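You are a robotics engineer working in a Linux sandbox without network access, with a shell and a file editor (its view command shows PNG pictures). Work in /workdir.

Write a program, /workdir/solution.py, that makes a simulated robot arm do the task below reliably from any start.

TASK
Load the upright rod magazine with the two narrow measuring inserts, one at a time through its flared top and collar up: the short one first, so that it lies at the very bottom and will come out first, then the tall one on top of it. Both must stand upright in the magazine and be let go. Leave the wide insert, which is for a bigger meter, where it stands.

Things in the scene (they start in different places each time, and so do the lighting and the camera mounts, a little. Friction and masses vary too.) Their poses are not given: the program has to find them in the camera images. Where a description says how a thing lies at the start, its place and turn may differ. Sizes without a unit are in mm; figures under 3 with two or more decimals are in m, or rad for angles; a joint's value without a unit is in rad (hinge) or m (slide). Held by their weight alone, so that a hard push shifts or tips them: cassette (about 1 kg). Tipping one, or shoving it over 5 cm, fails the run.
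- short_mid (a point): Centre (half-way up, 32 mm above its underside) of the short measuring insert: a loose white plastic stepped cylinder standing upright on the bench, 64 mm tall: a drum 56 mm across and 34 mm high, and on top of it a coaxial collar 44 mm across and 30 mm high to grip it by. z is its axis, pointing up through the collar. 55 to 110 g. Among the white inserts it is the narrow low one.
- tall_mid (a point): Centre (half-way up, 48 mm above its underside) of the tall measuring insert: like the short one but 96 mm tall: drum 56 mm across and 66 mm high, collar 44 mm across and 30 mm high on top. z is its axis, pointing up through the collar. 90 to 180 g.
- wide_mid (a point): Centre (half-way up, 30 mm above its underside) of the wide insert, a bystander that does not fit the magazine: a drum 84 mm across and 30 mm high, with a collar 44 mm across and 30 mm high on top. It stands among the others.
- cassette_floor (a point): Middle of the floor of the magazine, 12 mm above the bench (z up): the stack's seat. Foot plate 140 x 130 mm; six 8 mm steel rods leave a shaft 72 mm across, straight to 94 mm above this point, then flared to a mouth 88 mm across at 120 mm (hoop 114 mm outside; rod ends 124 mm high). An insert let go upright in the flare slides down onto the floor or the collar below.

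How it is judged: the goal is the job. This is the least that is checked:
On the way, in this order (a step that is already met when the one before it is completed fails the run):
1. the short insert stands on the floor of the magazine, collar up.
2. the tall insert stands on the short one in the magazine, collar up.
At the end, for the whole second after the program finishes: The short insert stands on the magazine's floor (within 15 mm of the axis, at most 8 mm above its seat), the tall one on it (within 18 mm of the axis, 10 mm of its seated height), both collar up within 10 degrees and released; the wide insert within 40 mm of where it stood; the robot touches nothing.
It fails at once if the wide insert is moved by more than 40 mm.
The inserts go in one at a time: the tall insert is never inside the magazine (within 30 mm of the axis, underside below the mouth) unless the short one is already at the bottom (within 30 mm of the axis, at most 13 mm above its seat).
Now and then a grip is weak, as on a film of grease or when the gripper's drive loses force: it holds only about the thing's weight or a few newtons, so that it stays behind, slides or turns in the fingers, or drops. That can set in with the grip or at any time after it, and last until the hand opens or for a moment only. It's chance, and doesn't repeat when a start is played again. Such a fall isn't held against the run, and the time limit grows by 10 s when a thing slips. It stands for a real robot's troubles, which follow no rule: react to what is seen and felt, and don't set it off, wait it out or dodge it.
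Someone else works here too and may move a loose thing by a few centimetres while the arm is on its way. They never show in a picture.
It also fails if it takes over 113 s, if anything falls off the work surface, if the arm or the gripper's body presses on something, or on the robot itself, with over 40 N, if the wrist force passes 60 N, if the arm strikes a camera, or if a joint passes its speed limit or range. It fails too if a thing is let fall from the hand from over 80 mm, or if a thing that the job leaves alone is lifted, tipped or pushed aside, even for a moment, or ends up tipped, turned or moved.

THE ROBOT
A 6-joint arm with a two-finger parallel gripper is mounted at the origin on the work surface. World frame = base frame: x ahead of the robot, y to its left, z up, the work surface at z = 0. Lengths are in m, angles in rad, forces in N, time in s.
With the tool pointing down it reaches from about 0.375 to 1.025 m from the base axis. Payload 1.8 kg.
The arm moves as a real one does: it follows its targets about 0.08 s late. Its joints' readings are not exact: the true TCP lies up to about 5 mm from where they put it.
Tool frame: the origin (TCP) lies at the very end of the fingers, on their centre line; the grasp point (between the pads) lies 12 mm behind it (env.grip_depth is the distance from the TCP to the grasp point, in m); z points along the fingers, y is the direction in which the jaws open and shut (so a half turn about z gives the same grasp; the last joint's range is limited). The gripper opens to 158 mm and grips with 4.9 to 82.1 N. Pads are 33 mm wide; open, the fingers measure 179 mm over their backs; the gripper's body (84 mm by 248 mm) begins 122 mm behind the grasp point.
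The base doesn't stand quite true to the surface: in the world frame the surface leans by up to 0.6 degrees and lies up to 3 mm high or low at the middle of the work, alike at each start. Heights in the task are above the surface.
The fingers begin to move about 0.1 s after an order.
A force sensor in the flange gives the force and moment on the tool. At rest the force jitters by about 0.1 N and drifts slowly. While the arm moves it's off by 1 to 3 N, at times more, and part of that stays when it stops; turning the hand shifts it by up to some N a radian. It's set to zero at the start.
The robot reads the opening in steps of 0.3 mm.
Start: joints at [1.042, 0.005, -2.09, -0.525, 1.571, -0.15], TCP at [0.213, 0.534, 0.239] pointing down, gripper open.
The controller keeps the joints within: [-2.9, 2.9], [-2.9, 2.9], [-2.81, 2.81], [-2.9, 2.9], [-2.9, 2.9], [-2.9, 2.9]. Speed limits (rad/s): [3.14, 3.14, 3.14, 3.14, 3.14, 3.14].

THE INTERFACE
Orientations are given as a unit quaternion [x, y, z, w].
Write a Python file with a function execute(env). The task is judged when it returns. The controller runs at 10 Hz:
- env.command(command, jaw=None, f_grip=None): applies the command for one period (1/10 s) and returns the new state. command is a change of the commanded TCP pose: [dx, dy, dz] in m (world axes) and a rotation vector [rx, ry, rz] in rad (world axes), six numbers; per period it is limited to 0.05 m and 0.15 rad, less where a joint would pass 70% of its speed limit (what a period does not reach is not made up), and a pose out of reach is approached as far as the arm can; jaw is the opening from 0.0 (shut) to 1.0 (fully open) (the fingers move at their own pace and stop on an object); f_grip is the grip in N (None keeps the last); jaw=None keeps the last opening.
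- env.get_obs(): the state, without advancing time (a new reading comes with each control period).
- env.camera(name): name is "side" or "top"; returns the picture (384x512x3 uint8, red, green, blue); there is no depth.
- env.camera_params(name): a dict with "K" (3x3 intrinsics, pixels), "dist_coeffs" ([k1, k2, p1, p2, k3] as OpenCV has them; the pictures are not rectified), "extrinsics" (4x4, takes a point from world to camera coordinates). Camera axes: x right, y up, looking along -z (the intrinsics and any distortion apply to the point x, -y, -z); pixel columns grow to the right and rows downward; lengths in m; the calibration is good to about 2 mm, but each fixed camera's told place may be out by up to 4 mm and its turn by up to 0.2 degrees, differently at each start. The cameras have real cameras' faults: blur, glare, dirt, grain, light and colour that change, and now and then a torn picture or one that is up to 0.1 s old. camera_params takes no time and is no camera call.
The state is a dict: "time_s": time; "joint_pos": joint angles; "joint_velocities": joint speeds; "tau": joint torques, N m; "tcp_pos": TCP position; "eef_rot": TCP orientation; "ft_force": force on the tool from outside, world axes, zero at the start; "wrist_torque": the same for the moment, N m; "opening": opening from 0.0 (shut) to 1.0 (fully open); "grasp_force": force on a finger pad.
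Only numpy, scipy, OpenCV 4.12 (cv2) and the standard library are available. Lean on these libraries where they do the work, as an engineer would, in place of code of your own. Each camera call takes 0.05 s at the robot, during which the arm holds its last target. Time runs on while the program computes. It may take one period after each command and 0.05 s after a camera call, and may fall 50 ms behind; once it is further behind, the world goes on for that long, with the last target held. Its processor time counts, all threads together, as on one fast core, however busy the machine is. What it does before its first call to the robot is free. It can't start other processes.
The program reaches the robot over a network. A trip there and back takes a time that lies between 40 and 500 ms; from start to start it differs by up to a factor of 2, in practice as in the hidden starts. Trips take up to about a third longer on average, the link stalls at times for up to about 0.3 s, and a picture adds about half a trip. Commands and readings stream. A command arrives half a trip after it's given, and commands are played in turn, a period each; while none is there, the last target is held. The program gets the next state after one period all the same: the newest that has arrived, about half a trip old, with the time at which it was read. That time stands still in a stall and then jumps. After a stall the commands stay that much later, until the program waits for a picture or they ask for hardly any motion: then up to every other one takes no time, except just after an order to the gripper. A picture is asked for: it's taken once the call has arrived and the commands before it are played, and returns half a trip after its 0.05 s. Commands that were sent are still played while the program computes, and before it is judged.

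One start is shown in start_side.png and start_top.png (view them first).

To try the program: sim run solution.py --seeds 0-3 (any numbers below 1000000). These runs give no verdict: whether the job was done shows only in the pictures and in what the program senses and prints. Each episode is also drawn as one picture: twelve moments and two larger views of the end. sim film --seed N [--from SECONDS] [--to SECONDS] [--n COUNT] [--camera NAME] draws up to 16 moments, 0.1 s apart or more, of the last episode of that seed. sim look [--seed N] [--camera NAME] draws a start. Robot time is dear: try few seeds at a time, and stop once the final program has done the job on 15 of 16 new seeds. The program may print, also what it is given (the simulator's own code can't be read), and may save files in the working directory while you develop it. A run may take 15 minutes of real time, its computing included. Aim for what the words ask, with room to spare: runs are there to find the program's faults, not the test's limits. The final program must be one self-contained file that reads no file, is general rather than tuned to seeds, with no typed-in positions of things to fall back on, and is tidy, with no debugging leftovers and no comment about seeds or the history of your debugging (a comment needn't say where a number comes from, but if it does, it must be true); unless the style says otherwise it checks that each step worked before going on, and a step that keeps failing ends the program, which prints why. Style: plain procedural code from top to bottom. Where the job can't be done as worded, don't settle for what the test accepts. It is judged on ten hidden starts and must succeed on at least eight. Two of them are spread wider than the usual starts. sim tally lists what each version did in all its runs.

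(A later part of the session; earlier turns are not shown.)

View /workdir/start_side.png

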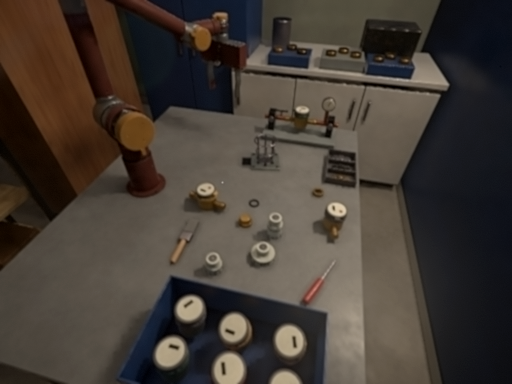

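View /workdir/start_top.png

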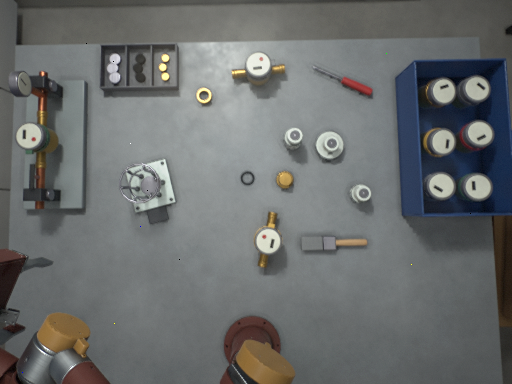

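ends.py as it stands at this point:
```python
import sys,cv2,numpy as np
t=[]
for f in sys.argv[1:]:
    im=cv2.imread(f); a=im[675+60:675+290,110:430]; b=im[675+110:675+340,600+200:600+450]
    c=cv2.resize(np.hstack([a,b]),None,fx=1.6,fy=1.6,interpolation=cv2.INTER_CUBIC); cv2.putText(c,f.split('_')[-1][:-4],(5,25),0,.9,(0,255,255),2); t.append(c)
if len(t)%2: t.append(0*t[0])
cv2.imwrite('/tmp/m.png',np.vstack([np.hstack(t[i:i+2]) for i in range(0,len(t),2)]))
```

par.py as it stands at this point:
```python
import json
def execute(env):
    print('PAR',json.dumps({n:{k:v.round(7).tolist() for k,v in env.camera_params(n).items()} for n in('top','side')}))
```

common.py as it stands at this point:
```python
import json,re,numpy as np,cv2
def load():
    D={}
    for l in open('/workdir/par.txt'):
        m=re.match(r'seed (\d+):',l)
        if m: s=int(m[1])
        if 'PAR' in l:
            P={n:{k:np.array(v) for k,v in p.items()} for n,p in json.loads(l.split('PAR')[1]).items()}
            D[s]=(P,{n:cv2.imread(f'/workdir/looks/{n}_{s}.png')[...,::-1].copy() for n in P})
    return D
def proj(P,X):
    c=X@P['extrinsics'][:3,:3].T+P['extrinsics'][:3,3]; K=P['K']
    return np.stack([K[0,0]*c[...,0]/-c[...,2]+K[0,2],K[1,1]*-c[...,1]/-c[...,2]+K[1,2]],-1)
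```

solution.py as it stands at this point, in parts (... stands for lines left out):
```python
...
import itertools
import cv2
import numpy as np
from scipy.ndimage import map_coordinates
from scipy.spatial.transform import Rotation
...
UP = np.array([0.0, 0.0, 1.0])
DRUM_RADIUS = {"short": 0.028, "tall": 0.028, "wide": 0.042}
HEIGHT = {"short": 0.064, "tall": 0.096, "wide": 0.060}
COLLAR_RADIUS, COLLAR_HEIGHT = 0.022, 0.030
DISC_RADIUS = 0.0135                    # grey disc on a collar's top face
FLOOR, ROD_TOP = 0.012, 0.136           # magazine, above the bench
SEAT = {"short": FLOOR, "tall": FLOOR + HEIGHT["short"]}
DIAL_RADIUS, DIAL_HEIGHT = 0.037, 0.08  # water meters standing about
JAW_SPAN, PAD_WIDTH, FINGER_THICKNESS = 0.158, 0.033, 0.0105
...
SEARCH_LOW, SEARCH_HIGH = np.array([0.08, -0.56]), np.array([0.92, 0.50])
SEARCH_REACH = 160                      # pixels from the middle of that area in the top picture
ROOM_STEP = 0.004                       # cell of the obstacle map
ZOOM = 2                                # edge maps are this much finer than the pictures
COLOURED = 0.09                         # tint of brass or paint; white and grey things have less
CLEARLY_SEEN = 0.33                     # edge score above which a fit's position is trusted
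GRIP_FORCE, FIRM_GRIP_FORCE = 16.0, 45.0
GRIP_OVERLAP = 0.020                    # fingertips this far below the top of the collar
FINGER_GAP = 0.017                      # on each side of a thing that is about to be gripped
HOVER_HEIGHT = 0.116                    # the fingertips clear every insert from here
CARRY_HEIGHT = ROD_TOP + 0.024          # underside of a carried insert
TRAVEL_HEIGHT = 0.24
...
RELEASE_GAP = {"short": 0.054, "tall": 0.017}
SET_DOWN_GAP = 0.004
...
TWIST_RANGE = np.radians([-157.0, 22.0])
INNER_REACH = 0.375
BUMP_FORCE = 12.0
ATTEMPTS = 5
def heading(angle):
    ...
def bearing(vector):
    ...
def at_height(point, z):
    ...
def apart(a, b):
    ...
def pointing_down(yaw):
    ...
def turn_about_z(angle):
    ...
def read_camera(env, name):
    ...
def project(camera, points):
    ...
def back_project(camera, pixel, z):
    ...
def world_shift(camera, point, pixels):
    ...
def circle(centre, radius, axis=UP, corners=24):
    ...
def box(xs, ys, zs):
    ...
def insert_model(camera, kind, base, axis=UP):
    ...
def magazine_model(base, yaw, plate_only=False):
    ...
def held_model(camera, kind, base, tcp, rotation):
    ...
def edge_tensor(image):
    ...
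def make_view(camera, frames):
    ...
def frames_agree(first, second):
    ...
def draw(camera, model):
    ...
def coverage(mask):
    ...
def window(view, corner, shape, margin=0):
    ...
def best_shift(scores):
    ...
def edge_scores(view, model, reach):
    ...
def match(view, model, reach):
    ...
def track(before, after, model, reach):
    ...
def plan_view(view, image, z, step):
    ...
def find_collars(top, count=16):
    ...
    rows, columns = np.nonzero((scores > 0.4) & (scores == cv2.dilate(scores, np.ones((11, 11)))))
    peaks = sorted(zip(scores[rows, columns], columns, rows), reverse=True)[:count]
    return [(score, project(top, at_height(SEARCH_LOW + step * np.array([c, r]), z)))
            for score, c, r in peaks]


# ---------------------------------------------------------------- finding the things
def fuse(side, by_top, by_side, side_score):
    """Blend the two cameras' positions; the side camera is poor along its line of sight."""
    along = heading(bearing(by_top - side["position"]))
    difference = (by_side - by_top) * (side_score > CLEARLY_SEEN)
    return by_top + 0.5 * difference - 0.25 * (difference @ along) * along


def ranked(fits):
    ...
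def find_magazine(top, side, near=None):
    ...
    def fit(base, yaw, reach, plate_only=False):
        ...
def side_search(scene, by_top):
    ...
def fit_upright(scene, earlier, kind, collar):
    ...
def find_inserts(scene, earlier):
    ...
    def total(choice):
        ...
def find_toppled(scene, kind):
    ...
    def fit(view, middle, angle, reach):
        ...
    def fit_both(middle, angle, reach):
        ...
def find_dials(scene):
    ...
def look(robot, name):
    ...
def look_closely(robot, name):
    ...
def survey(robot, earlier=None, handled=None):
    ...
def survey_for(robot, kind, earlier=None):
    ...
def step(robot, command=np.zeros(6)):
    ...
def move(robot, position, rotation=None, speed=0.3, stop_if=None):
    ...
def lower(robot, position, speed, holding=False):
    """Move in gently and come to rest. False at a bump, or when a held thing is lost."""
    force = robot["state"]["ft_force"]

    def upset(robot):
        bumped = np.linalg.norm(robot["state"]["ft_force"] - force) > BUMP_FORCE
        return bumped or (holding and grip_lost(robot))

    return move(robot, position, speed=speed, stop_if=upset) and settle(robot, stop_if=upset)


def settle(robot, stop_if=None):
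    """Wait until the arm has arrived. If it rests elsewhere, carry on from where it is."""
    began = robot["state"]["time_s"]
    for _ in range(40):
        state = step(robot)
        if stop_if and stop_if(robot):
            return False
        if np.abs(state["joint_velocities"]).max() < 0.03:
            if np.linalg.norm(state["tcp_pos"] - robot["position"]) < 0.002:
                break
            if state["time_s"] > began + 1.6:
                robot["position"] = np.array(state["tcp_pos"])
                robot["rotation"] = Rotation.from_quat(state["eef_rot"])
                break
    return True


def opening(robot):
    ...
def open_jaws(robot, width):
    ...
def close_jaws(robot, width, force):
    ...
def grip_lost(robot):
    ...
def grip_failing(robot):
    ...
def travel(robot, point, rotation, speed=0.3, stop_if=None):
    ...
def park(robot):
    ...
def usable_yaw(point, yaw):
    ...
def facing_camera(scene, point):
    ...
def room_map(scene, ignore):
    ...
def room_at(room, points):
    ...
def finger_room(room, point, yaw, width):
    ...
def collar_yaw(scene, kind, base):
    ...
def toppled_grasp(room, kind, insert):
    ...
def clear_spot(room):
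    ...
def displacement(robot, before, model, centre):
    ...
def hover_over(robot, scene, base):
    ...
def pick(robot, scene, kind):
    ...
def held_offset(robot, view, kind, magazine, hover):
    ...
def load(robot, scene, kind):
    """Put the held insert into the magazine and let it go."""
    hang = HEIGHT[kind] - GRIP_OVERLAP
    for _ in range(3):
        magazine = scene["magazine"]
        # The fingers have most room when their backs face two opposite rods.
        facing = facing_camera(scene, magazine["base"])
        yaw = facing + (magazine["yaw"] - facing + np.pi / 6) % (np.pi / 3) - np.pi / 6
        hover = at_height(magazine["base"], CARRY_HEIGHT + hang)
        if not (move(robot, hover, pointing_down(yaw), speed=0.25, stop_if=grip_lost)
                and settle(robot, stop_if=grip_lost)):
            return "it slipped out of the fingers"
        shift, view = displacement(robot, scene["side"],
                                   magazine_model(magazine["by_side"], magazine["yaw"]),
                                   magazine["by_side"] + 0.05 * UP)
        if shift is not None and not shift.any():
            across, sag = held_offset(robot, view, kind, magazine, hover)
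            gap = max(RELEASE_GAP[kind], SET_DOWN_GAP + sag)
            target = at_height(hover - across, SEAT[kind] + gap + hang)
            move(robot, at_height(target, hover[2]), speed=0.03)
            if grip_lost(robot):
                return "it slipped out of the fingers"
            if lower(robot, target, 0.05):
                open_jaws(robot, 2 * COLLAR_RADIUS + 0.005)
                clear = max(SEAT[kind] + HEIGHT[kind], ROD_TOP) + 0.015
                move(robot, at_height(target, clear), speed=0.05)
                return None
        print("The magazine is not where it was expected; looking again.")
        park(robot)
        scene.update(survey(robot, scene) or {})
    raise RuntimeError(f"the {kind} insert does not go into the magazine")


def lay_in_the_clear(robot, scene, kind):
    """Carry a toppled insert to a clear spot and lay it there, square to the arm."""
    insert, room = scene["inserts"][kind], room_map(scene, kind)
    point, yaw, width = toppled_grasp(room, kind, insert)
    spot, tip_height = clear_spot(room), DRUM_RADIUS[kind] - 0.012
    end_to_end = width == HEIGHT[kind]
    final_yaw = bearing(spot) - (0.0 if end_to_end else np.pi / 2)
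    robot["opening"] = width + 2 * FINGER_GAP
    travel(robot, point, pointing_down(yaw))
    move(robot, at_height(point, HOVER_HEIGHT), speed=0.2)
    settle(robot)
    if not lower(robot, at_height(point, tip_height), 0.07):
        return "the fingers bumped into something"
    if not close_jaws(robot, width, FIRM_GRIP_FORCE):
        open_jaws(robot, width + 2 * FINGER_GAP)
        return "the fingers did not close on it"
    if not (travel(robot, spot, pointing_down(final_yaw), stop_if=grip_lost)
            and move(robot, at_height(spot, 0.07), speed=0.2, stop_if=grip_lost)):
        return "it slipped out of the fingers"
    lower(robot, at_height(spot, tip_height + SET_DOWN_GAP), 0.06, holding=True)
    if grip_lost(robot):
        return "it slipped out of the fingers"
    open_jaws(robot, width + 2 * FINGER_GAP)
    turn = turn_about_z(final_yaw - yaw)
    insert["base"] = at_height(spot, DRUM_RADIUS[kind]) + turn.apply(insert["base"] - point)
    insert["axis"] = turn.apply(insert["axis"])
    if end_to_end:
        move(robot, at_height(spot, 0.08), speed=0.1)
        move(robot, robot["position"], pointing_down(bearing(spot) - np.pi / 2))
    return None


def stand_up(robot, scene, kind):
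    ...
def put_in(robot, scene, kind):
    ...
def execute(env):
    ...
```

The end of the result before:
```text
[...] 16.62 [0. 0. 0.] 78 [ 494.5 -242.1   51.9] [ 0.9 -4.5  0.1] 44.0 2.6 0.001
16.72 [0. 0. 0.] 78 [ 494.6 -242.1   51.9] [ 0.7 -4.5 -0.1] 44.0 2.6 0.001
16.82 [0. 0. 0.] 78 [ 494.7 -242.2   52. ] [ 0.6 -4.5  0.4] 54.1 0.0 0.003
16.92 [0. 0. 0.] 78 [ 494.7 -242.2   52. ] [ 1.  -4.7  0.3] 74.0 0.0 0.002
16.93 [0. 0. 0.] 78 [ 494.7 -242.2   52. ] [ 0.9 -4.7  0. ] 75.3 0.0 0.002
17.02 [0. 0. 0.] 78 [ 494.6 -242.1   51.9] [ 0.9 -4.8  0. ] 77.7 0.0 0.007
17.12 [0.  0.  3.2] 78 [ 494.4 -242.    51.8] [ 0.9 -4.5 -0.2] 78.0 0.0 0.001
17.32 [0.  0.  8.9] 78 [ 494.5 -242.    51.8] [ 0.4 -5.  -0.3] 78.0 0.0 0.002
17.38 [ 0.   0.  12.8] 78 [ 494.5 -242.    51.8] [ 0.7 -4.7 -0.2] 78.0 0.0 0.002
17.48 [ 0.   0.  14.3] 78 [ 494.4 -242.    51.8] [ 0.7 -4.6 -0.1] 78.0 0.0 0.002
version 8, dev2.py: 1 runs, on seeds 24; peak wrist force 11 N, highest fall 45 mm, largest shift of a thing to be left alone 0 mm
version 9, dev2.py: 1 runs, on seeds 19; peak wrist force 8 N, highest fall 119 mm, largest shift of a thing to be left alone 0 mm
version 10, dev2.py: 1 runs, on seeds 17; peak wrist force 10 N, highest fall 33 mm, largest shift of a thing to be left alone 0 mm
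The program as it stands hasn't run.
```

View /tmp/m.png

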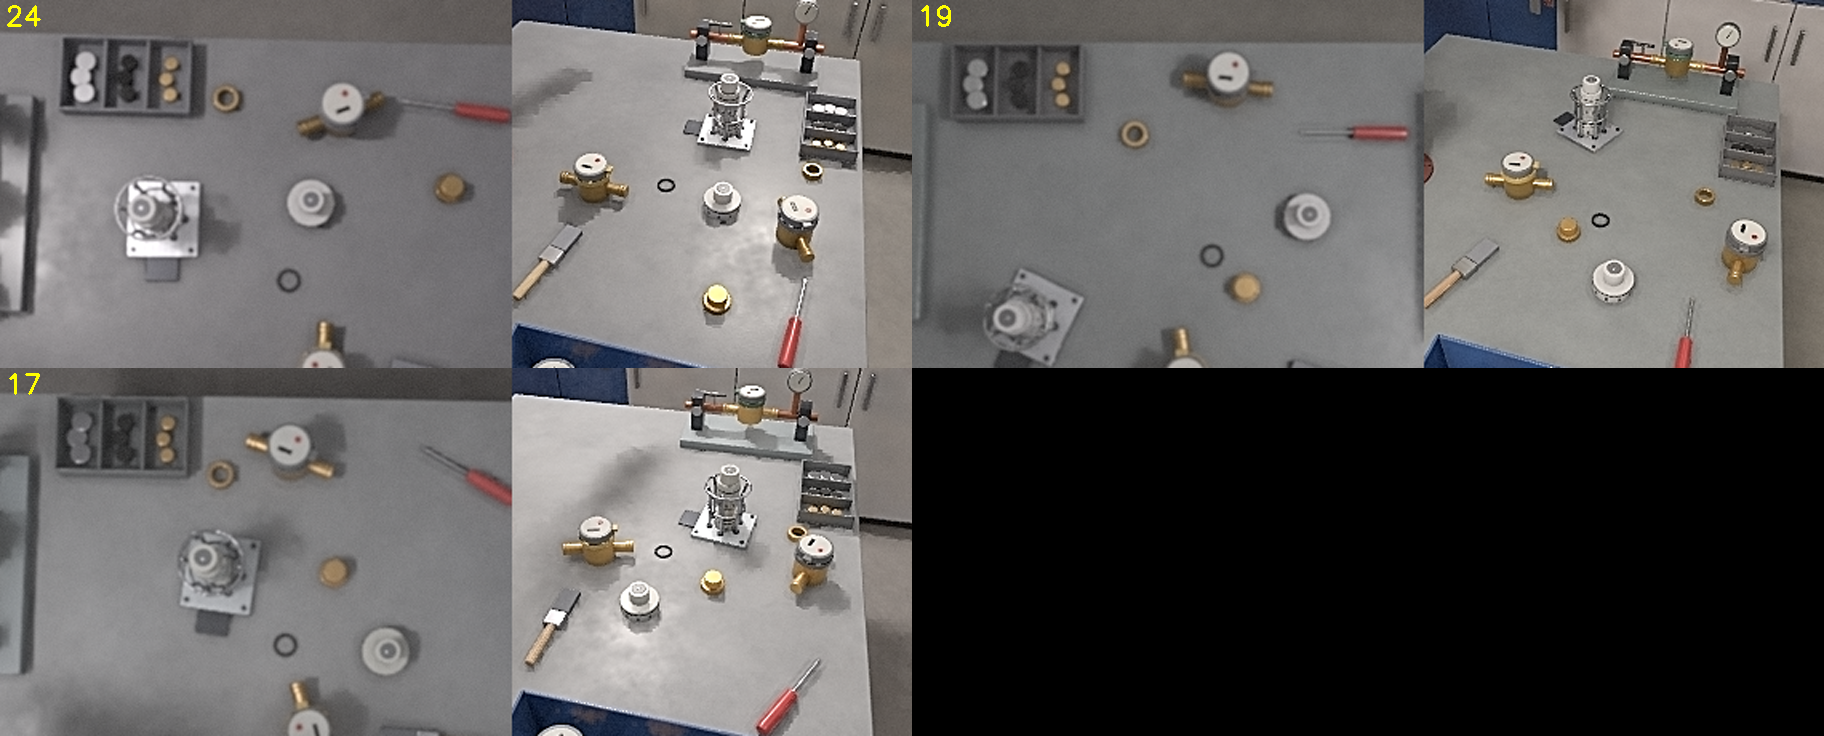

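```bash
cd /workdir; python3 - <<'E'
s=open('solution.py').read()
def rep(a,b):
    global s
    assert s.count(a)==1,a
    s=s.replace(a,b)
rep('''    force = robot["state"]["ft_force"]

    def upset''','''    settle(robot)                       # the force reading shifts while the hand turns
    force = robot["state"]["ft_force"]

    def upset''')
rep('''            if np.linalg.norm(state["tcp_pos"] - robot["position"]) < 0.002:
                break
''','''            rotation = Rotation.from_quat(state["eef_rot"])
            if (np.linalg.norm(state["tcp_pos"] - robot["position"]) < 0.002
                    and (rotation * robot["rotation"].inv()).magnitude() < 0.03):
                break
''')
rep('''                robot["position"] = np.array(state["tcp_pos"])
                robot["rotation"] = Rotation.from_quat(state["eef_rot"])
''','''                robot["position"], robot["rotation"] = np.array(state["tcp_pos"]), rotation
''')
rep('''    move(robot, at_height(point, HOVER_HEIGHT), speed=0.2)
    settle(robot)
    if not lower''','''    move(robot, at_height(point, HOVER_HEIGHT), speed=0.2)
    if not lower''')
rep('''            move(robot, at_height(target, hover[2]), speed=0.03)
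            if grip_lost''','''            move(robot, at_height(target, hover[2]), speed=0.03)
            settle(robot)
            if grip_lost''')
open('solution.py','w').write(s)
E
sim run solution.py --seeds 1001-1008 | tee f1.txt; python3 ends.py $(grep -o '/workdir/pics/[^ ]*png' f1.txt)
```

View /tmp/m.png

```text
seed 1001: stopped at 113.01 s: out of time (113.01 s, 4.24 s of it while the program computed)
  peaks (forces smoothed over 0.04 s; joint_speed as a share of its limit): {'wrist_N': 8.83, 'joint_speed': 0.4}
  printed:
    The grip on the short insert does not hold; taking it again.
    The grip on the short insert does not hold; taking it again.
    The grip on the short insert does not hold; taking it again.
    Trouble with the short insert: the grip keeps failing.
    The grip on the short insert does not hold; taking it again.
    The grip on the short insert does not hold; taking it again.
    The grip on the short insert does not hold; taking it again.
    Trouble with the short insert: the grip keeps failing.
    The grip on the short insert does not hold; taking it again.
    The grip on the short insert does not hold; taking it again.
seed 1002: ran (52.81 s, 1.73 s of it while the program computed)
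  peaks (forces smoothed over 0.04 s; joint_speed as a share of its limit): {'wrist_N': 11.73, 'joint_speed': 0.28}
  printed:
    The short insert is in the magazine.
    The tall insert is in the magazine.
seed 1003: ran (52.81 s, 1.83 s of it while the program computed)
  peaks (forces smoothed over 0.04 s; joint_speed as a share of its limit): {'wrist_N': 6.6, 'joint_speed': 0.54}; upsets: ['short was moved 34 mm at 6.7 s']
  printed:
    The short insert is in the magazine.
    The tall insert is in the magazine.
seed 1004: ran (50.9 s, 1.76 s of it while the program computed)
  peaks (forces smoothed over 0.04 s; joint_speed as a share of its limit): {'wrist_N': 2.96, 'joint_speed': 0.24}; upsets: ['short was moved 32 mm at 6.6 s']
  printed:
    The short insert is in the magazine.
    The tall insert is in the magazine.
seed 1005: ran (53.38 s, 2.38 s of it while the program computed)
  peaks (forces smoothed over 0.04 s; joint_speed as a share of its limit): {'wrist_N': 10.08, 'joint_speed': 0.27}
  printed:
    The short insert is in the magazine.
    The tall insert is in the magazine.
seed 1006: ran (55.06 s, 1.66 s of it while the program computed)
  peaks (forces smoothed over 0.04 s; joint_speed as a share of its limit): {'wrist_N': 4.79, 'joint_speed': 0.4}; upsets: ['short was moved 27 mm at 8.0 s']
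  printed:
    The short insert is in the magazine.
    The tall insert is in the magazine.
seed 1007: ran (54.11 s, 1.72 s of it while the program computed)
  peaks (forces smoothed over 0.04 s; joint_speed as a share of its limit): {'wrist_N': 5.35, 'joint_speed': 0.26}; upsets: ['short was moved 19 mm at 6.4 s']
  printed:
    The short insert is in the magazine.
    The tall insert is in the magazine.
seed 1008: ran (51.7 s, 1.67 s of it while the program computed)
  peaks (forces smoothed over 0.04 s; joint_speed as a share of its limit): {'wrist_N': 9.43, 'joint_speed': 0.41}; upsets: ['short was moved 19 mm at 6.3 s']
  printed:
    The short insert is in the magazine.
    The tall insert is in the magazine.
seed 1001 drawn, picture: /workdir/pics/film_55_1001.png
seed 1002 drawn, picture: /workdir/pics/film_55_1002.png
seed 1003 drawn, picture: /workdir/pics/film_55_1003.png
seed 1004 drawn, picture: /workdir/pics/film_55_1004.png
seed 1005 drawn, picture: /workdir/pics/film_55_1005.png
seed 1006 drawn, picture: /workdir/pics/film_55_1006.png
seed 1007 drawn, picture: /workdir/pics/film_55_1007.png
seed 1008 drawn, picture: /workdir/pics/film_55_1008.png
8 run
```

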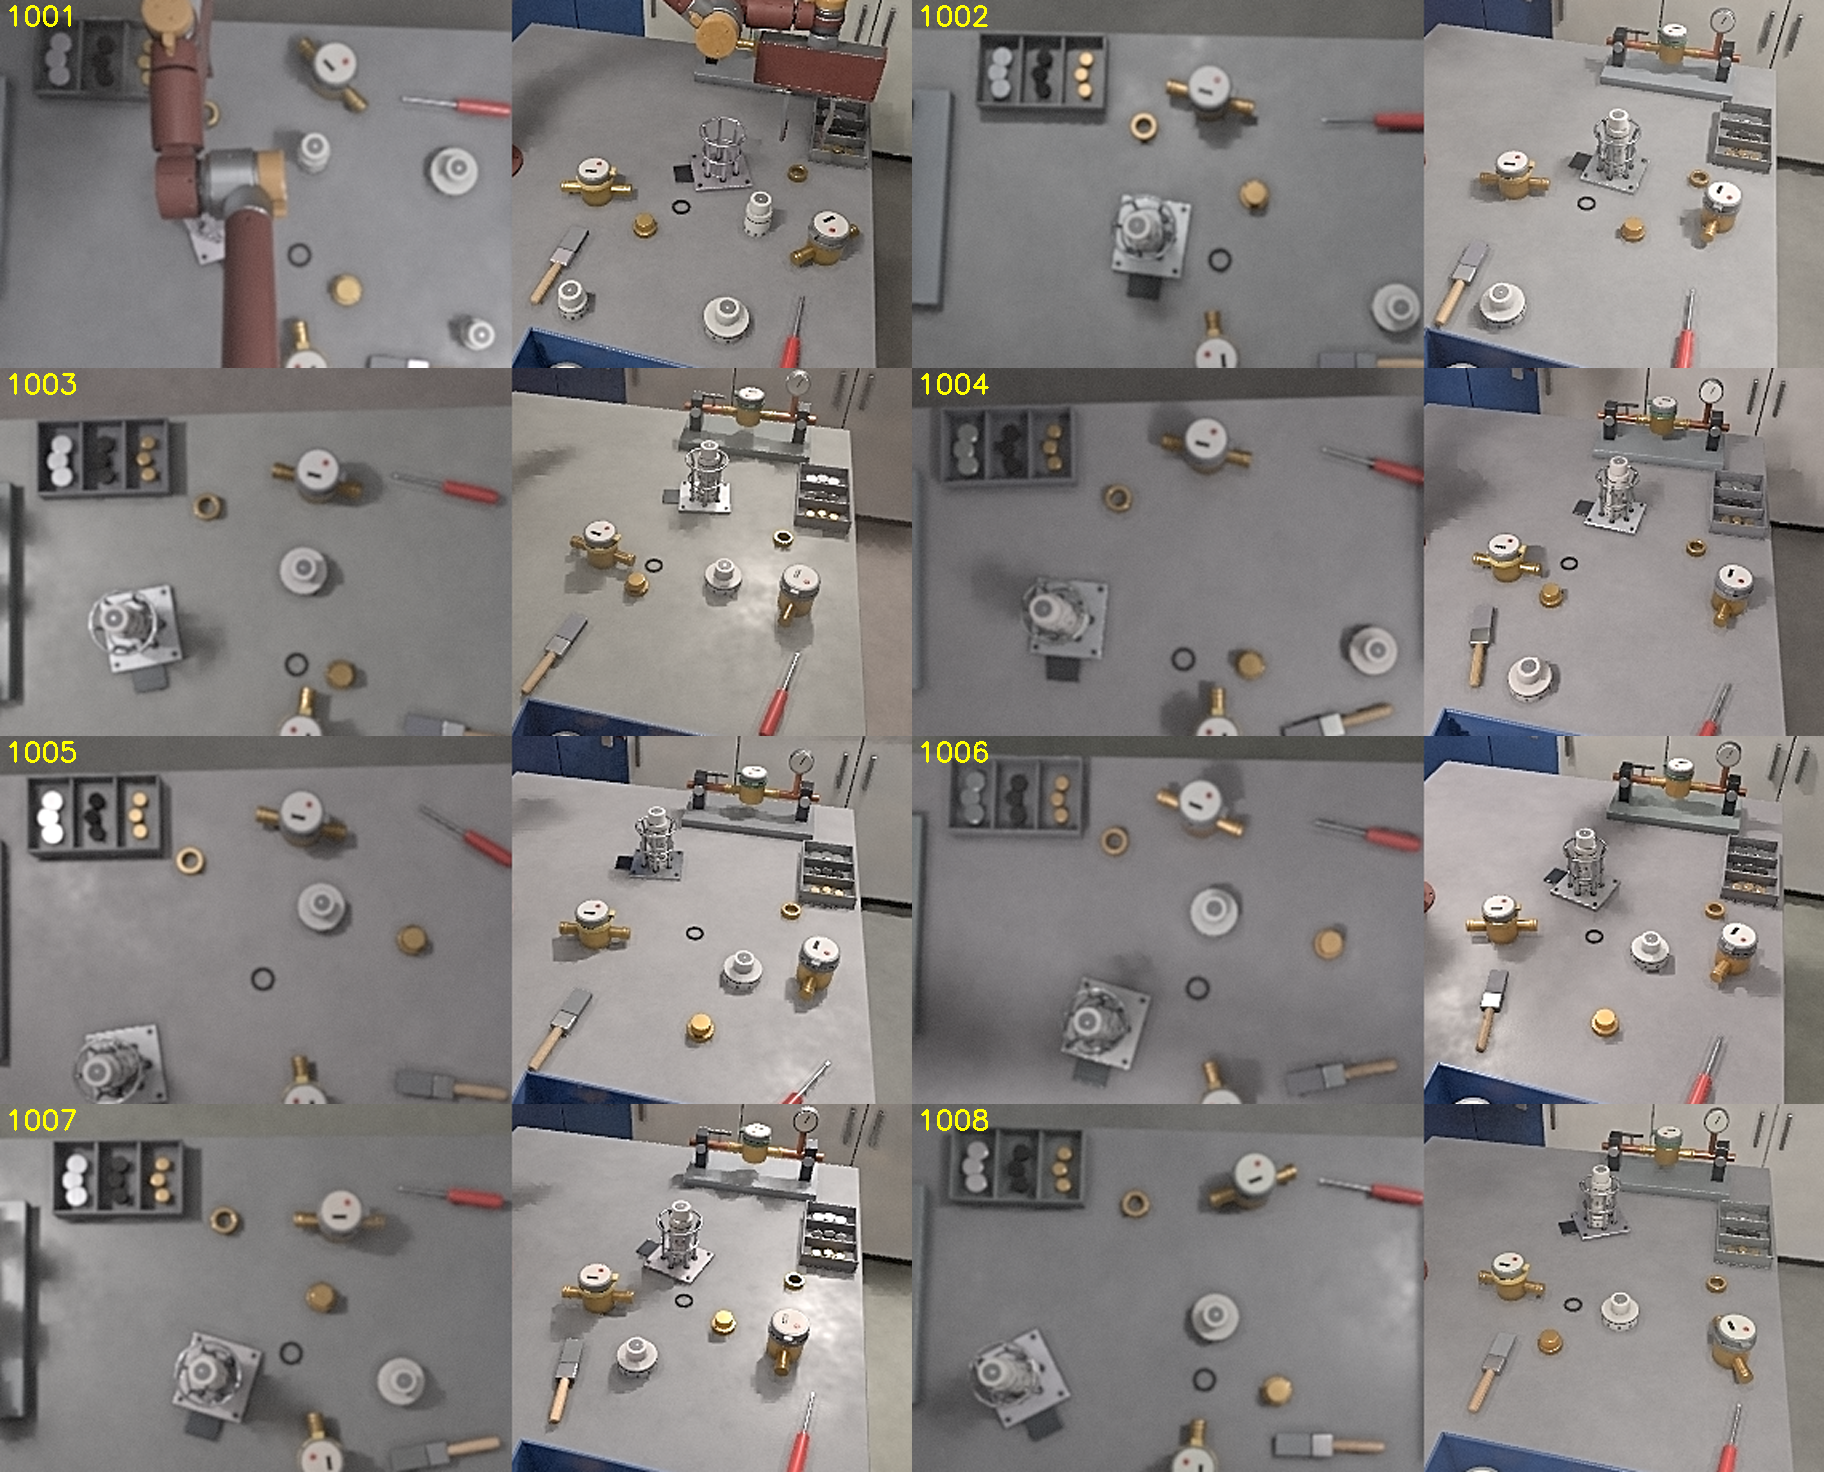

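```bash
cd /workdir; sim run par.py --seeds 1001 >> par.txt; sim run par.py --seeds 25-72 >> par.txt; for s in 1001 $(seq 25 72); do for c in top side; do f=$(sim look --seed $s --camera $c | grep -o '/workdir.*png'); mv $f looks/${c}_$s.png; done; done; cat > marg.py <<'E'
import sys; sys.path.insert(0,'/workdir')
from common import *
import solution as S, types, pickle, glob
from multiprocessing import Pool
D=load()
def one(s):
    P,I=D[s]
    env=types.SimpleNamespace(camera_params=lambda n:P[n],camera=lambda n:I[n])
    r={'env':env,'cameras':{n:S.read_camera(env,n) for n in P}}
    sc=S.survey(r)
    if not sc or len(sc['inserts'])<3: return '%d MISSING %s'%(s,sc and list(sc['inserts'])),None
    col=S.find_collars(sc['top']); own=[]; M=[]; im=I['top'][...,::-1].copy()
    for k in S.HEIGHT:
        px=S.project(sc['top'],sc['inserts'][k]['by_top']+S.HEIGHT[k]*S.UP); c=min(col,key=lambda c:np.linalg.norm(c[1]-px)); own.append(id(c))
        M.append([(S.fit_upright(sc,None,q,c) or {'score':0})['score'] for q in S.HEIGHT])
        cv2.putText(im,k[0],tuple((px+[8,-8]).astype(int).tolist()),0,.5,(0,0,255),1)
    cv2.drawMarker(im,tuple(S.project(sc['top'],sc['magazine']['by_top']).round().astype(int).tolist()),(0,0,255),0,10)
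    im=im[50:250,100:410].copy(); cv2.putText(im,str(s),(5,195),0,.6,(0,160,0),2)
    M=np.array(M); junk=max([0]+[(S.fit_upright(sc,None,q,c) or {'score':0})['score'] for c in col if id(c) not in own for q in S.HEIGHT])
    return '%d %s st %.2f sw %.2f junk %.2f mag %.2f'%(s,np.diag(M).round(2),M[0,0]+M[1,1]-M[0,1]-M[1,0],M[0,0]+M[2,2]-M[0,2]-M[2,0],junk,sc['magazine']['side_score']),im
R=Pool(4).map(one,sorted(D))
for t,_ in R: print(t)
t=[i for _,i in R[24:] if i is not None]
while len(t)%7: t.append(0*t[0])
cv2.imwrite('/tmp/m.png',np.vstack([np.hstack(t[i:i+7]) for i in range(0,len(t),7)]))
E
OMP_NUM_THREADS=1 python3 marg.py | tail -49; python3 -c "
import cv2,numpy as np
cv2.imwrite('/tmp/f.png',cv2.resize(np.hstack([cv2.imread(f'looks/{c}_1001.png') for c in('top','side')]),None,fx=2,fy=2,interpolation=cv2.INTER_CUBIC))"
```

View /tmp/f.png

View /tmp/m.png

```text
25 [2.47 2.35 2.67] st 0.90 sw 1.09 junk 1.15 mag 0.64
26 [2.34 2.23 2.29] st 0.14 sw 0.55 junk 1.33 mag 0.55
27 [2.46 2.4  2.6 ] st 0.86 sw 1.04 junk 1.34 mag 0.61
28 [2.52 2.32 2.75] st 0.75 sw 1.02 junk 1.60 mag 0.43
29 [2.55 2.35 2.74] st 0.63 sw 0.93 junk 1.31 mag 0.58
30 [2.52 2.49 2.75] st 0.97 sw 1.12 junk 1.31 mag 0.44
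31 [2.04 1.92 2.11] st 0.09 sw 0.69 junk 0.00 mag 0.56
32 [2.45 2.24 2.54] st 0.69 sw 0.92 junk 1.47 mag 0.52
33 [2.55 2.53 2.61] st 0.80 sw 0.91 junk 1.28 mag 0.50
34 [2.42 2.41 2.66] st 0.79 sw 0.89 junk 1.27 mag 0.59
35 [2.49 2.5  2.77] st 0.77 sw 0.93 junk 1.28 mag 0.50
36 [2.33 2.5  2.63] st 0.69 sw 0.91 junk 1.91 mag 0.66
37 [2.13 2.25 2.5 ] st 0.31 sw 1.17 junk 1.37 mag 0.50
38 [2.57 2.43 2.56] st 0.89 sw 0.88 junk 0.00 mag 0.57
39 [2.62 2.28 2.59] st 0.98 sw 1.02 junk 1.28 mag 0.57
40 [2.43 2.53 2.68] st 0.77 sw 1.18 junk 1.16 mag 0.64
41 [2.18 2.4  2.68] st 0.44 sw 0.90 junk 1.90 mag 0.56
42 [2.45 2.26 2.55] st 0.87 sw 0.90 junk 1.15 mag 0.55
43 [2.45 2.47 2.81] st 0.68 sw 0.95 junk 1.22 mag 0.59
44 [2.45 2.46 2.61] st 0.60 sw 1.28 junk 1.63 mag 0.66
45 [2.61 2.51 2.76] st 0.96 sw 1.12 junk 1.26 mag 0.61
46 [2.21 2.39 2.65] st 0.56 sw 0.84 junk 1.28 mag 0.58
47 [2.41 2.34 2.7 ] st 0.72 sw 0.87 junk 1.31 mag 0.54
48 [2.55 2.47 2.8 ] st 0.78 sw 1.01 junk 1.29 mag 0.65
49 [2.4  2.41 2.59] st 0.63 sw 1.04 junk 1.26 mag 0.53
50 [2.44 2.41 2.77] st 0.74 sw 1.02 junk 1.18 mag 0.53
51 [2.58 2.41 2.81] st 0.64 sw 1.20 junk 1.17 mag 0.54
52 [2.5  2.44 2.61] st 0.75 sw 0.83 junk 1.27 mag 0.46
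53 [2.56 2.38 2.56] st 0.61 sw 1.07 junk 1.30 mag 0.59
54 [2.23 2.39 2.65] st 0.50 sw 0.98 junk 1.40 mag 0.45
55 [2.4  2.34 2.74] st 0.69 sw 0.77 junk 1.35 mag 0.38
56 [2.26 2.03 2.01] st 0.83 sw 2.44 junk 1.28 mag 0.41
57 [2.51 2.35 2.79] st 0.65 sw 0.96 junk 1.38 mag 0.66
58 [2.45 2.34 2.66] st 0.79 sw 0.82 junk 1.21 mag 0.45
59 [2.43 2.36 2.55] st 0.79 sw 1.16 junk 0.00 mag 0.58
60 MISSING ['short', 'wide']
61 [2.56 2.44 2.71] st 0.78 sw 0.96 junk 1.29 mag 0.57
62 [2.44 2.42 2.79] st 0.73 sw 0.85 junk 1.35 mag 0.53
63 [2.47 2.28 2.71] st 0.47 sw 1.01 junk 1.37 mag 0.57
64 [2.47 2.36 2.78] st 0.71 sw 0.87 junk 1.55 mag 0.58
65 [2.39 2.28 2.72] st 0.83 sw 1.20 junk 0.00 mag 0.38
66 [2.36 2.25 2.69] st 0.46 sw 1.06 junk 1.32 mag 0.59
67 [2.48 2.35 2.73] st 1.04 sw 1.00 junk 1.32 mag 0.58
68 [2.42 2.45 2.73] st 0.81 sw 1.06 junk 0.00 mag 0.45
69 [2.46 2.44 2.66] st 0.57 sw 1.23 junk 0.00 mag 0.48
70 [2.55 2.13 2.69] st 0.93 sw 0.86 junk 1.24 mag 0.53
71 [2.38 1.92 2.38] st 0.11 sw 1.16 junk 1.33 mag 0.07
72 [2.44 2.35 2.66] st 0.74 sw 1.10 junk 1.90 mag 0.69
1001 [1.55 2.37 2.67] st 0.49 sw 0.69 junk 1.27 mag 0.51
```

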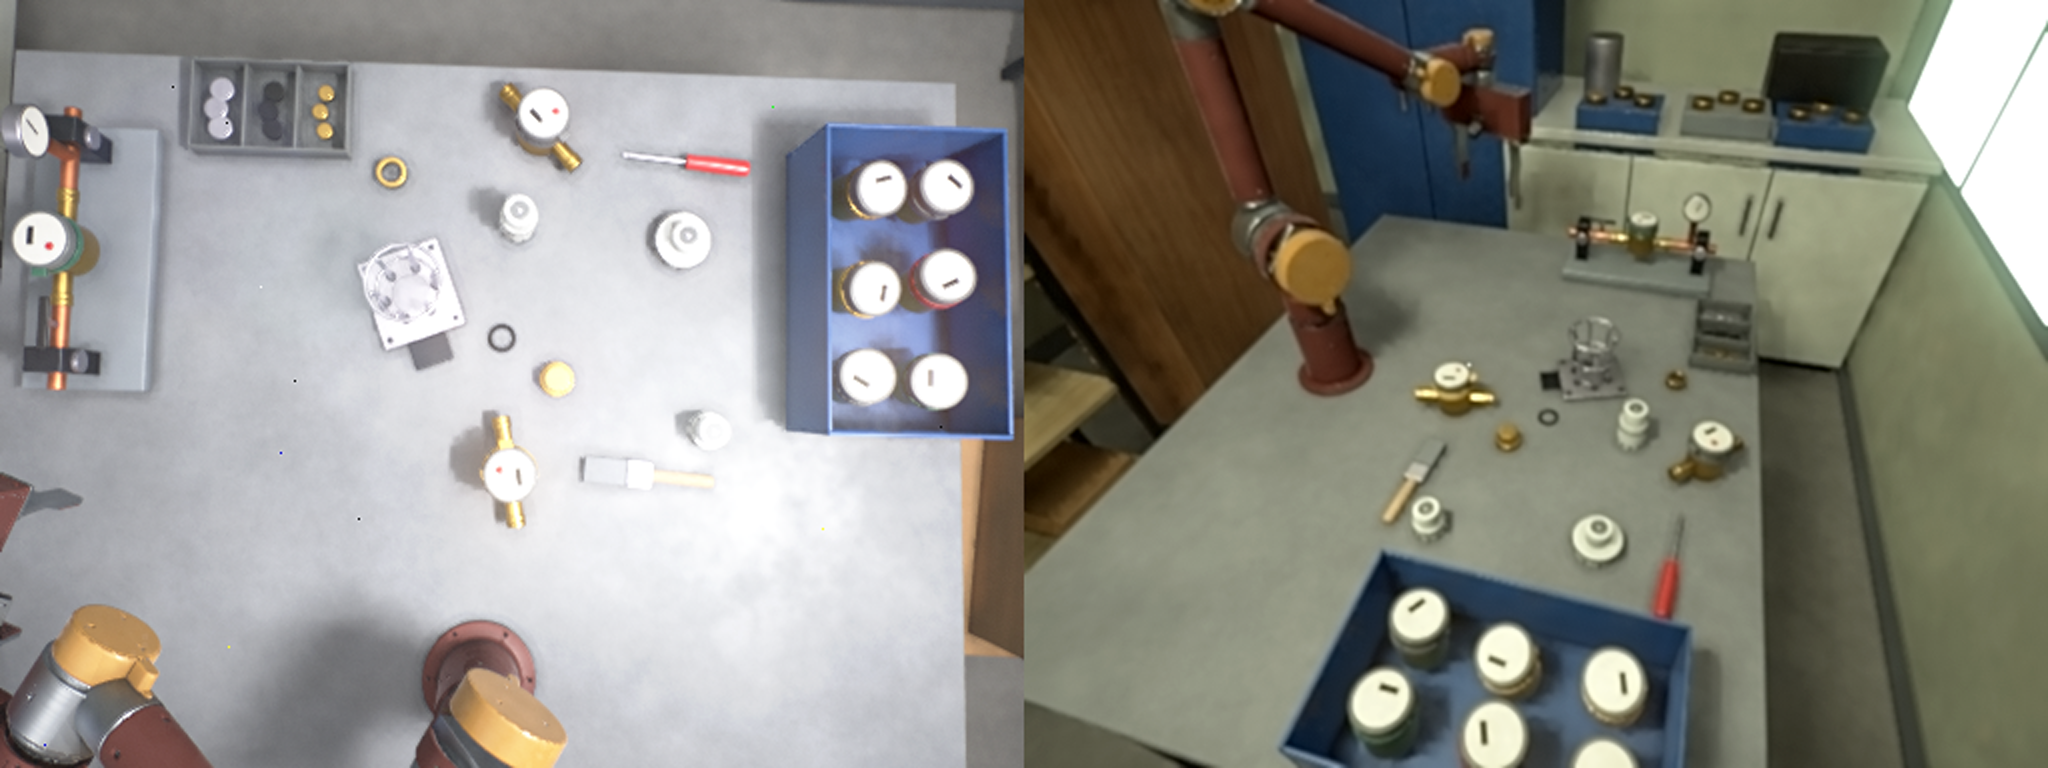

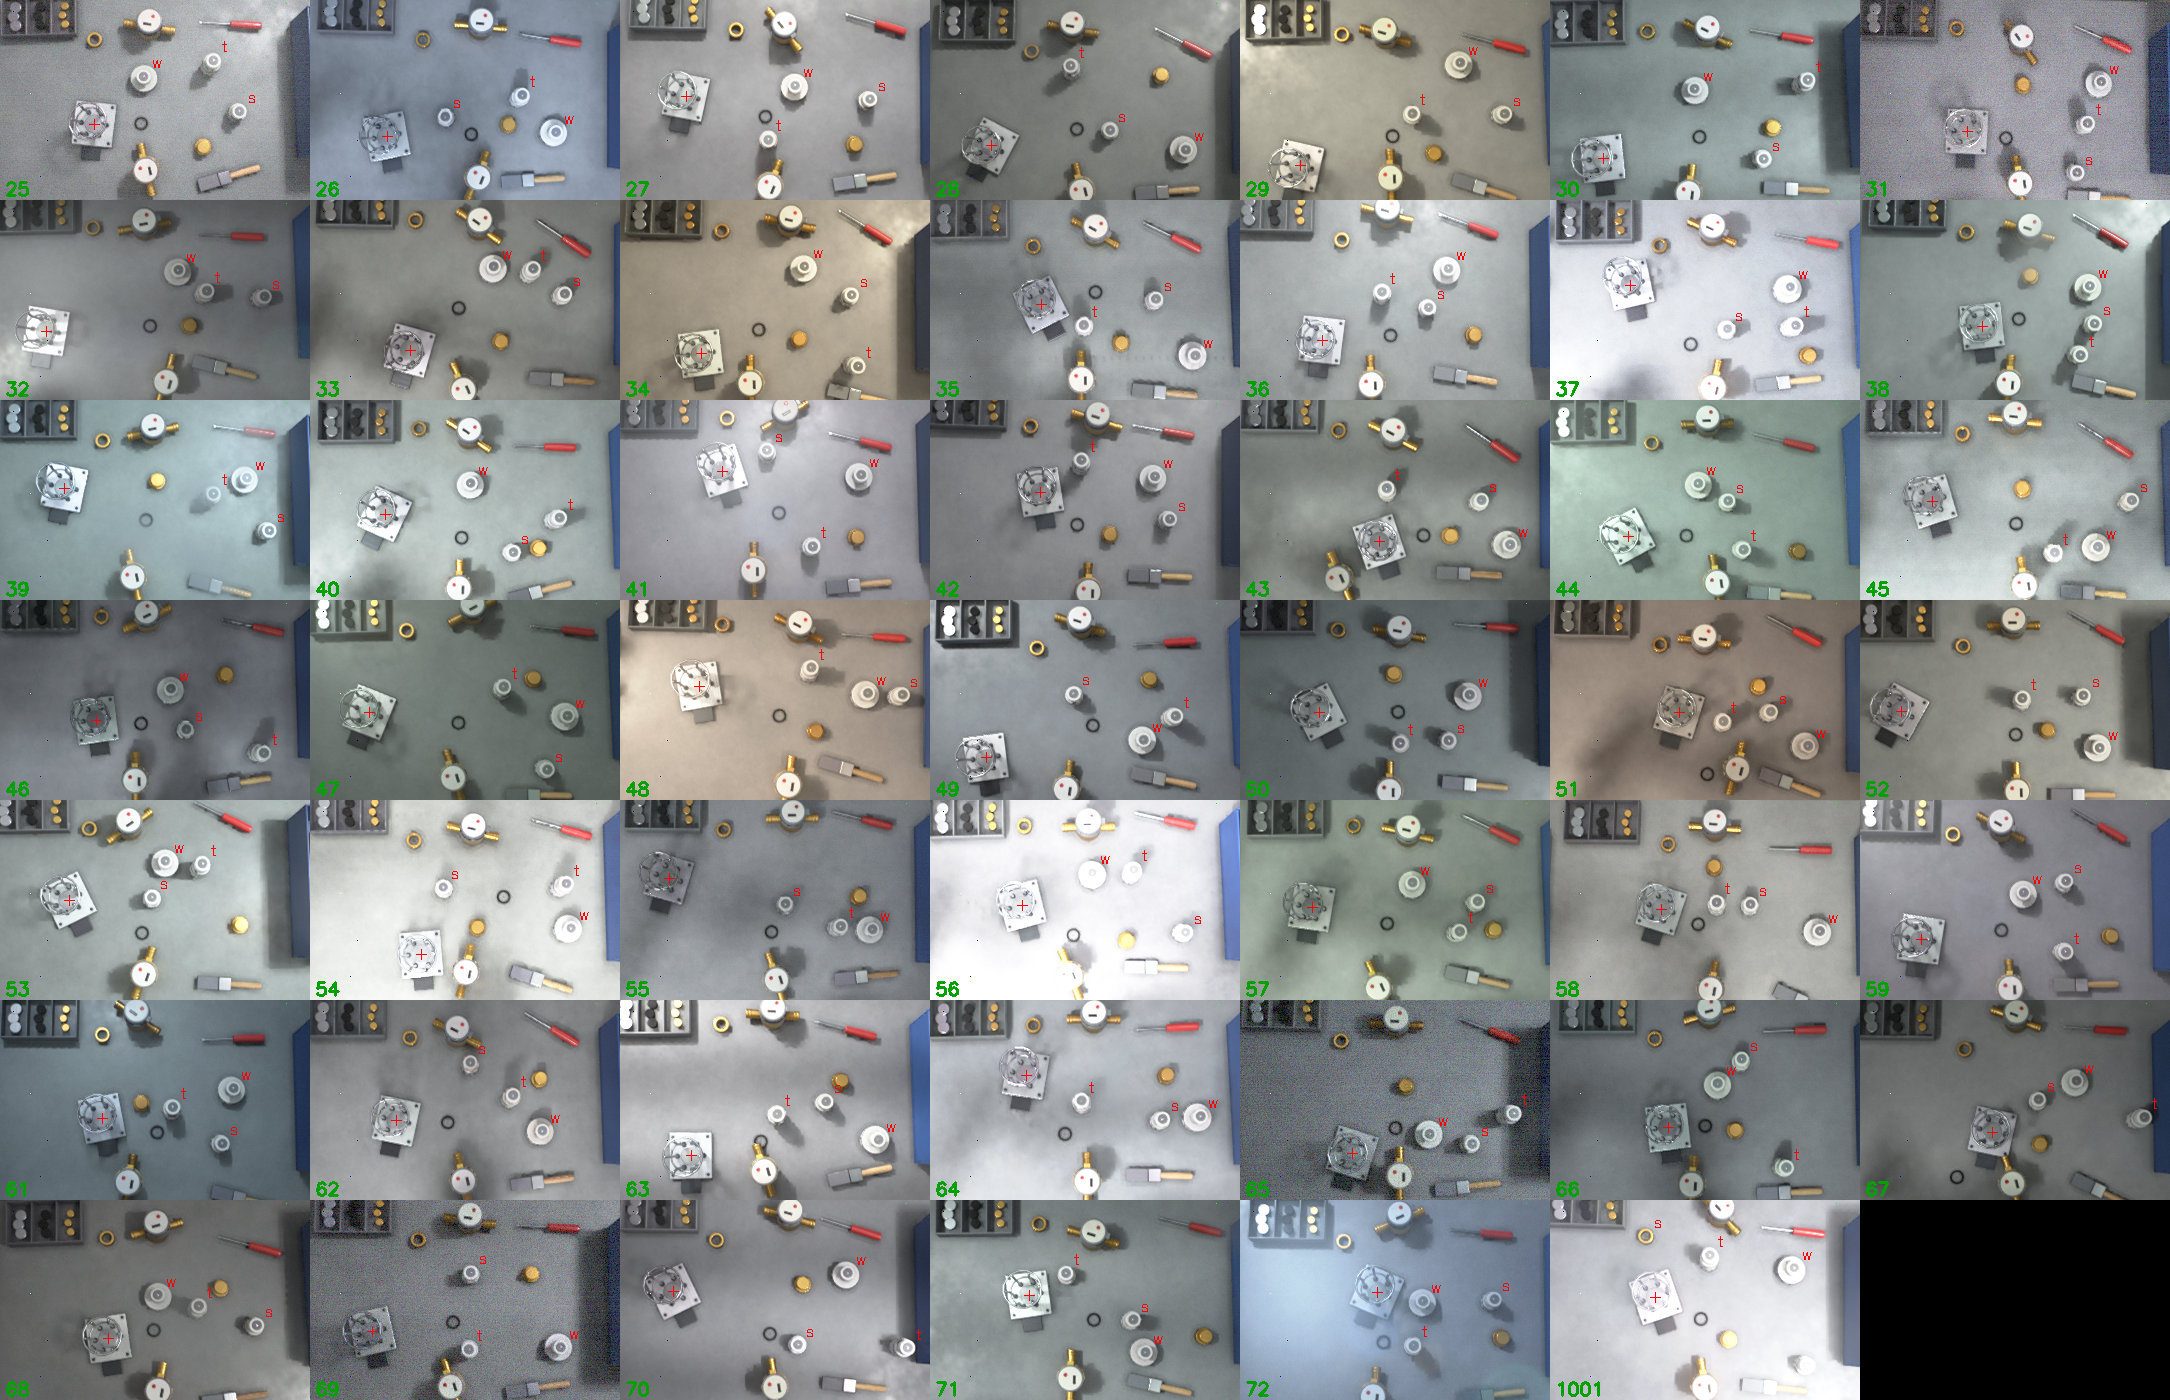

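```bash
cd /workdir; python3 -c "
import cv2,numpy as np
S=(60,71,31,26)
a=np.hstack([cv2.imread(f'looks/top_{s}.png')[70:250,170:400] for s in S]); b=np.hstack([cv2.imread(f'looks/side_{s}.png')[120:300,160:390] for s in S])
cv2.imwrite('/tmp/f.png',cv2.resize(np.vstack([a,b]),None,fx=2.2,fy=2.2,interpolation=cv2.INTER_CUBIC))"
```

View /tmp/f.png

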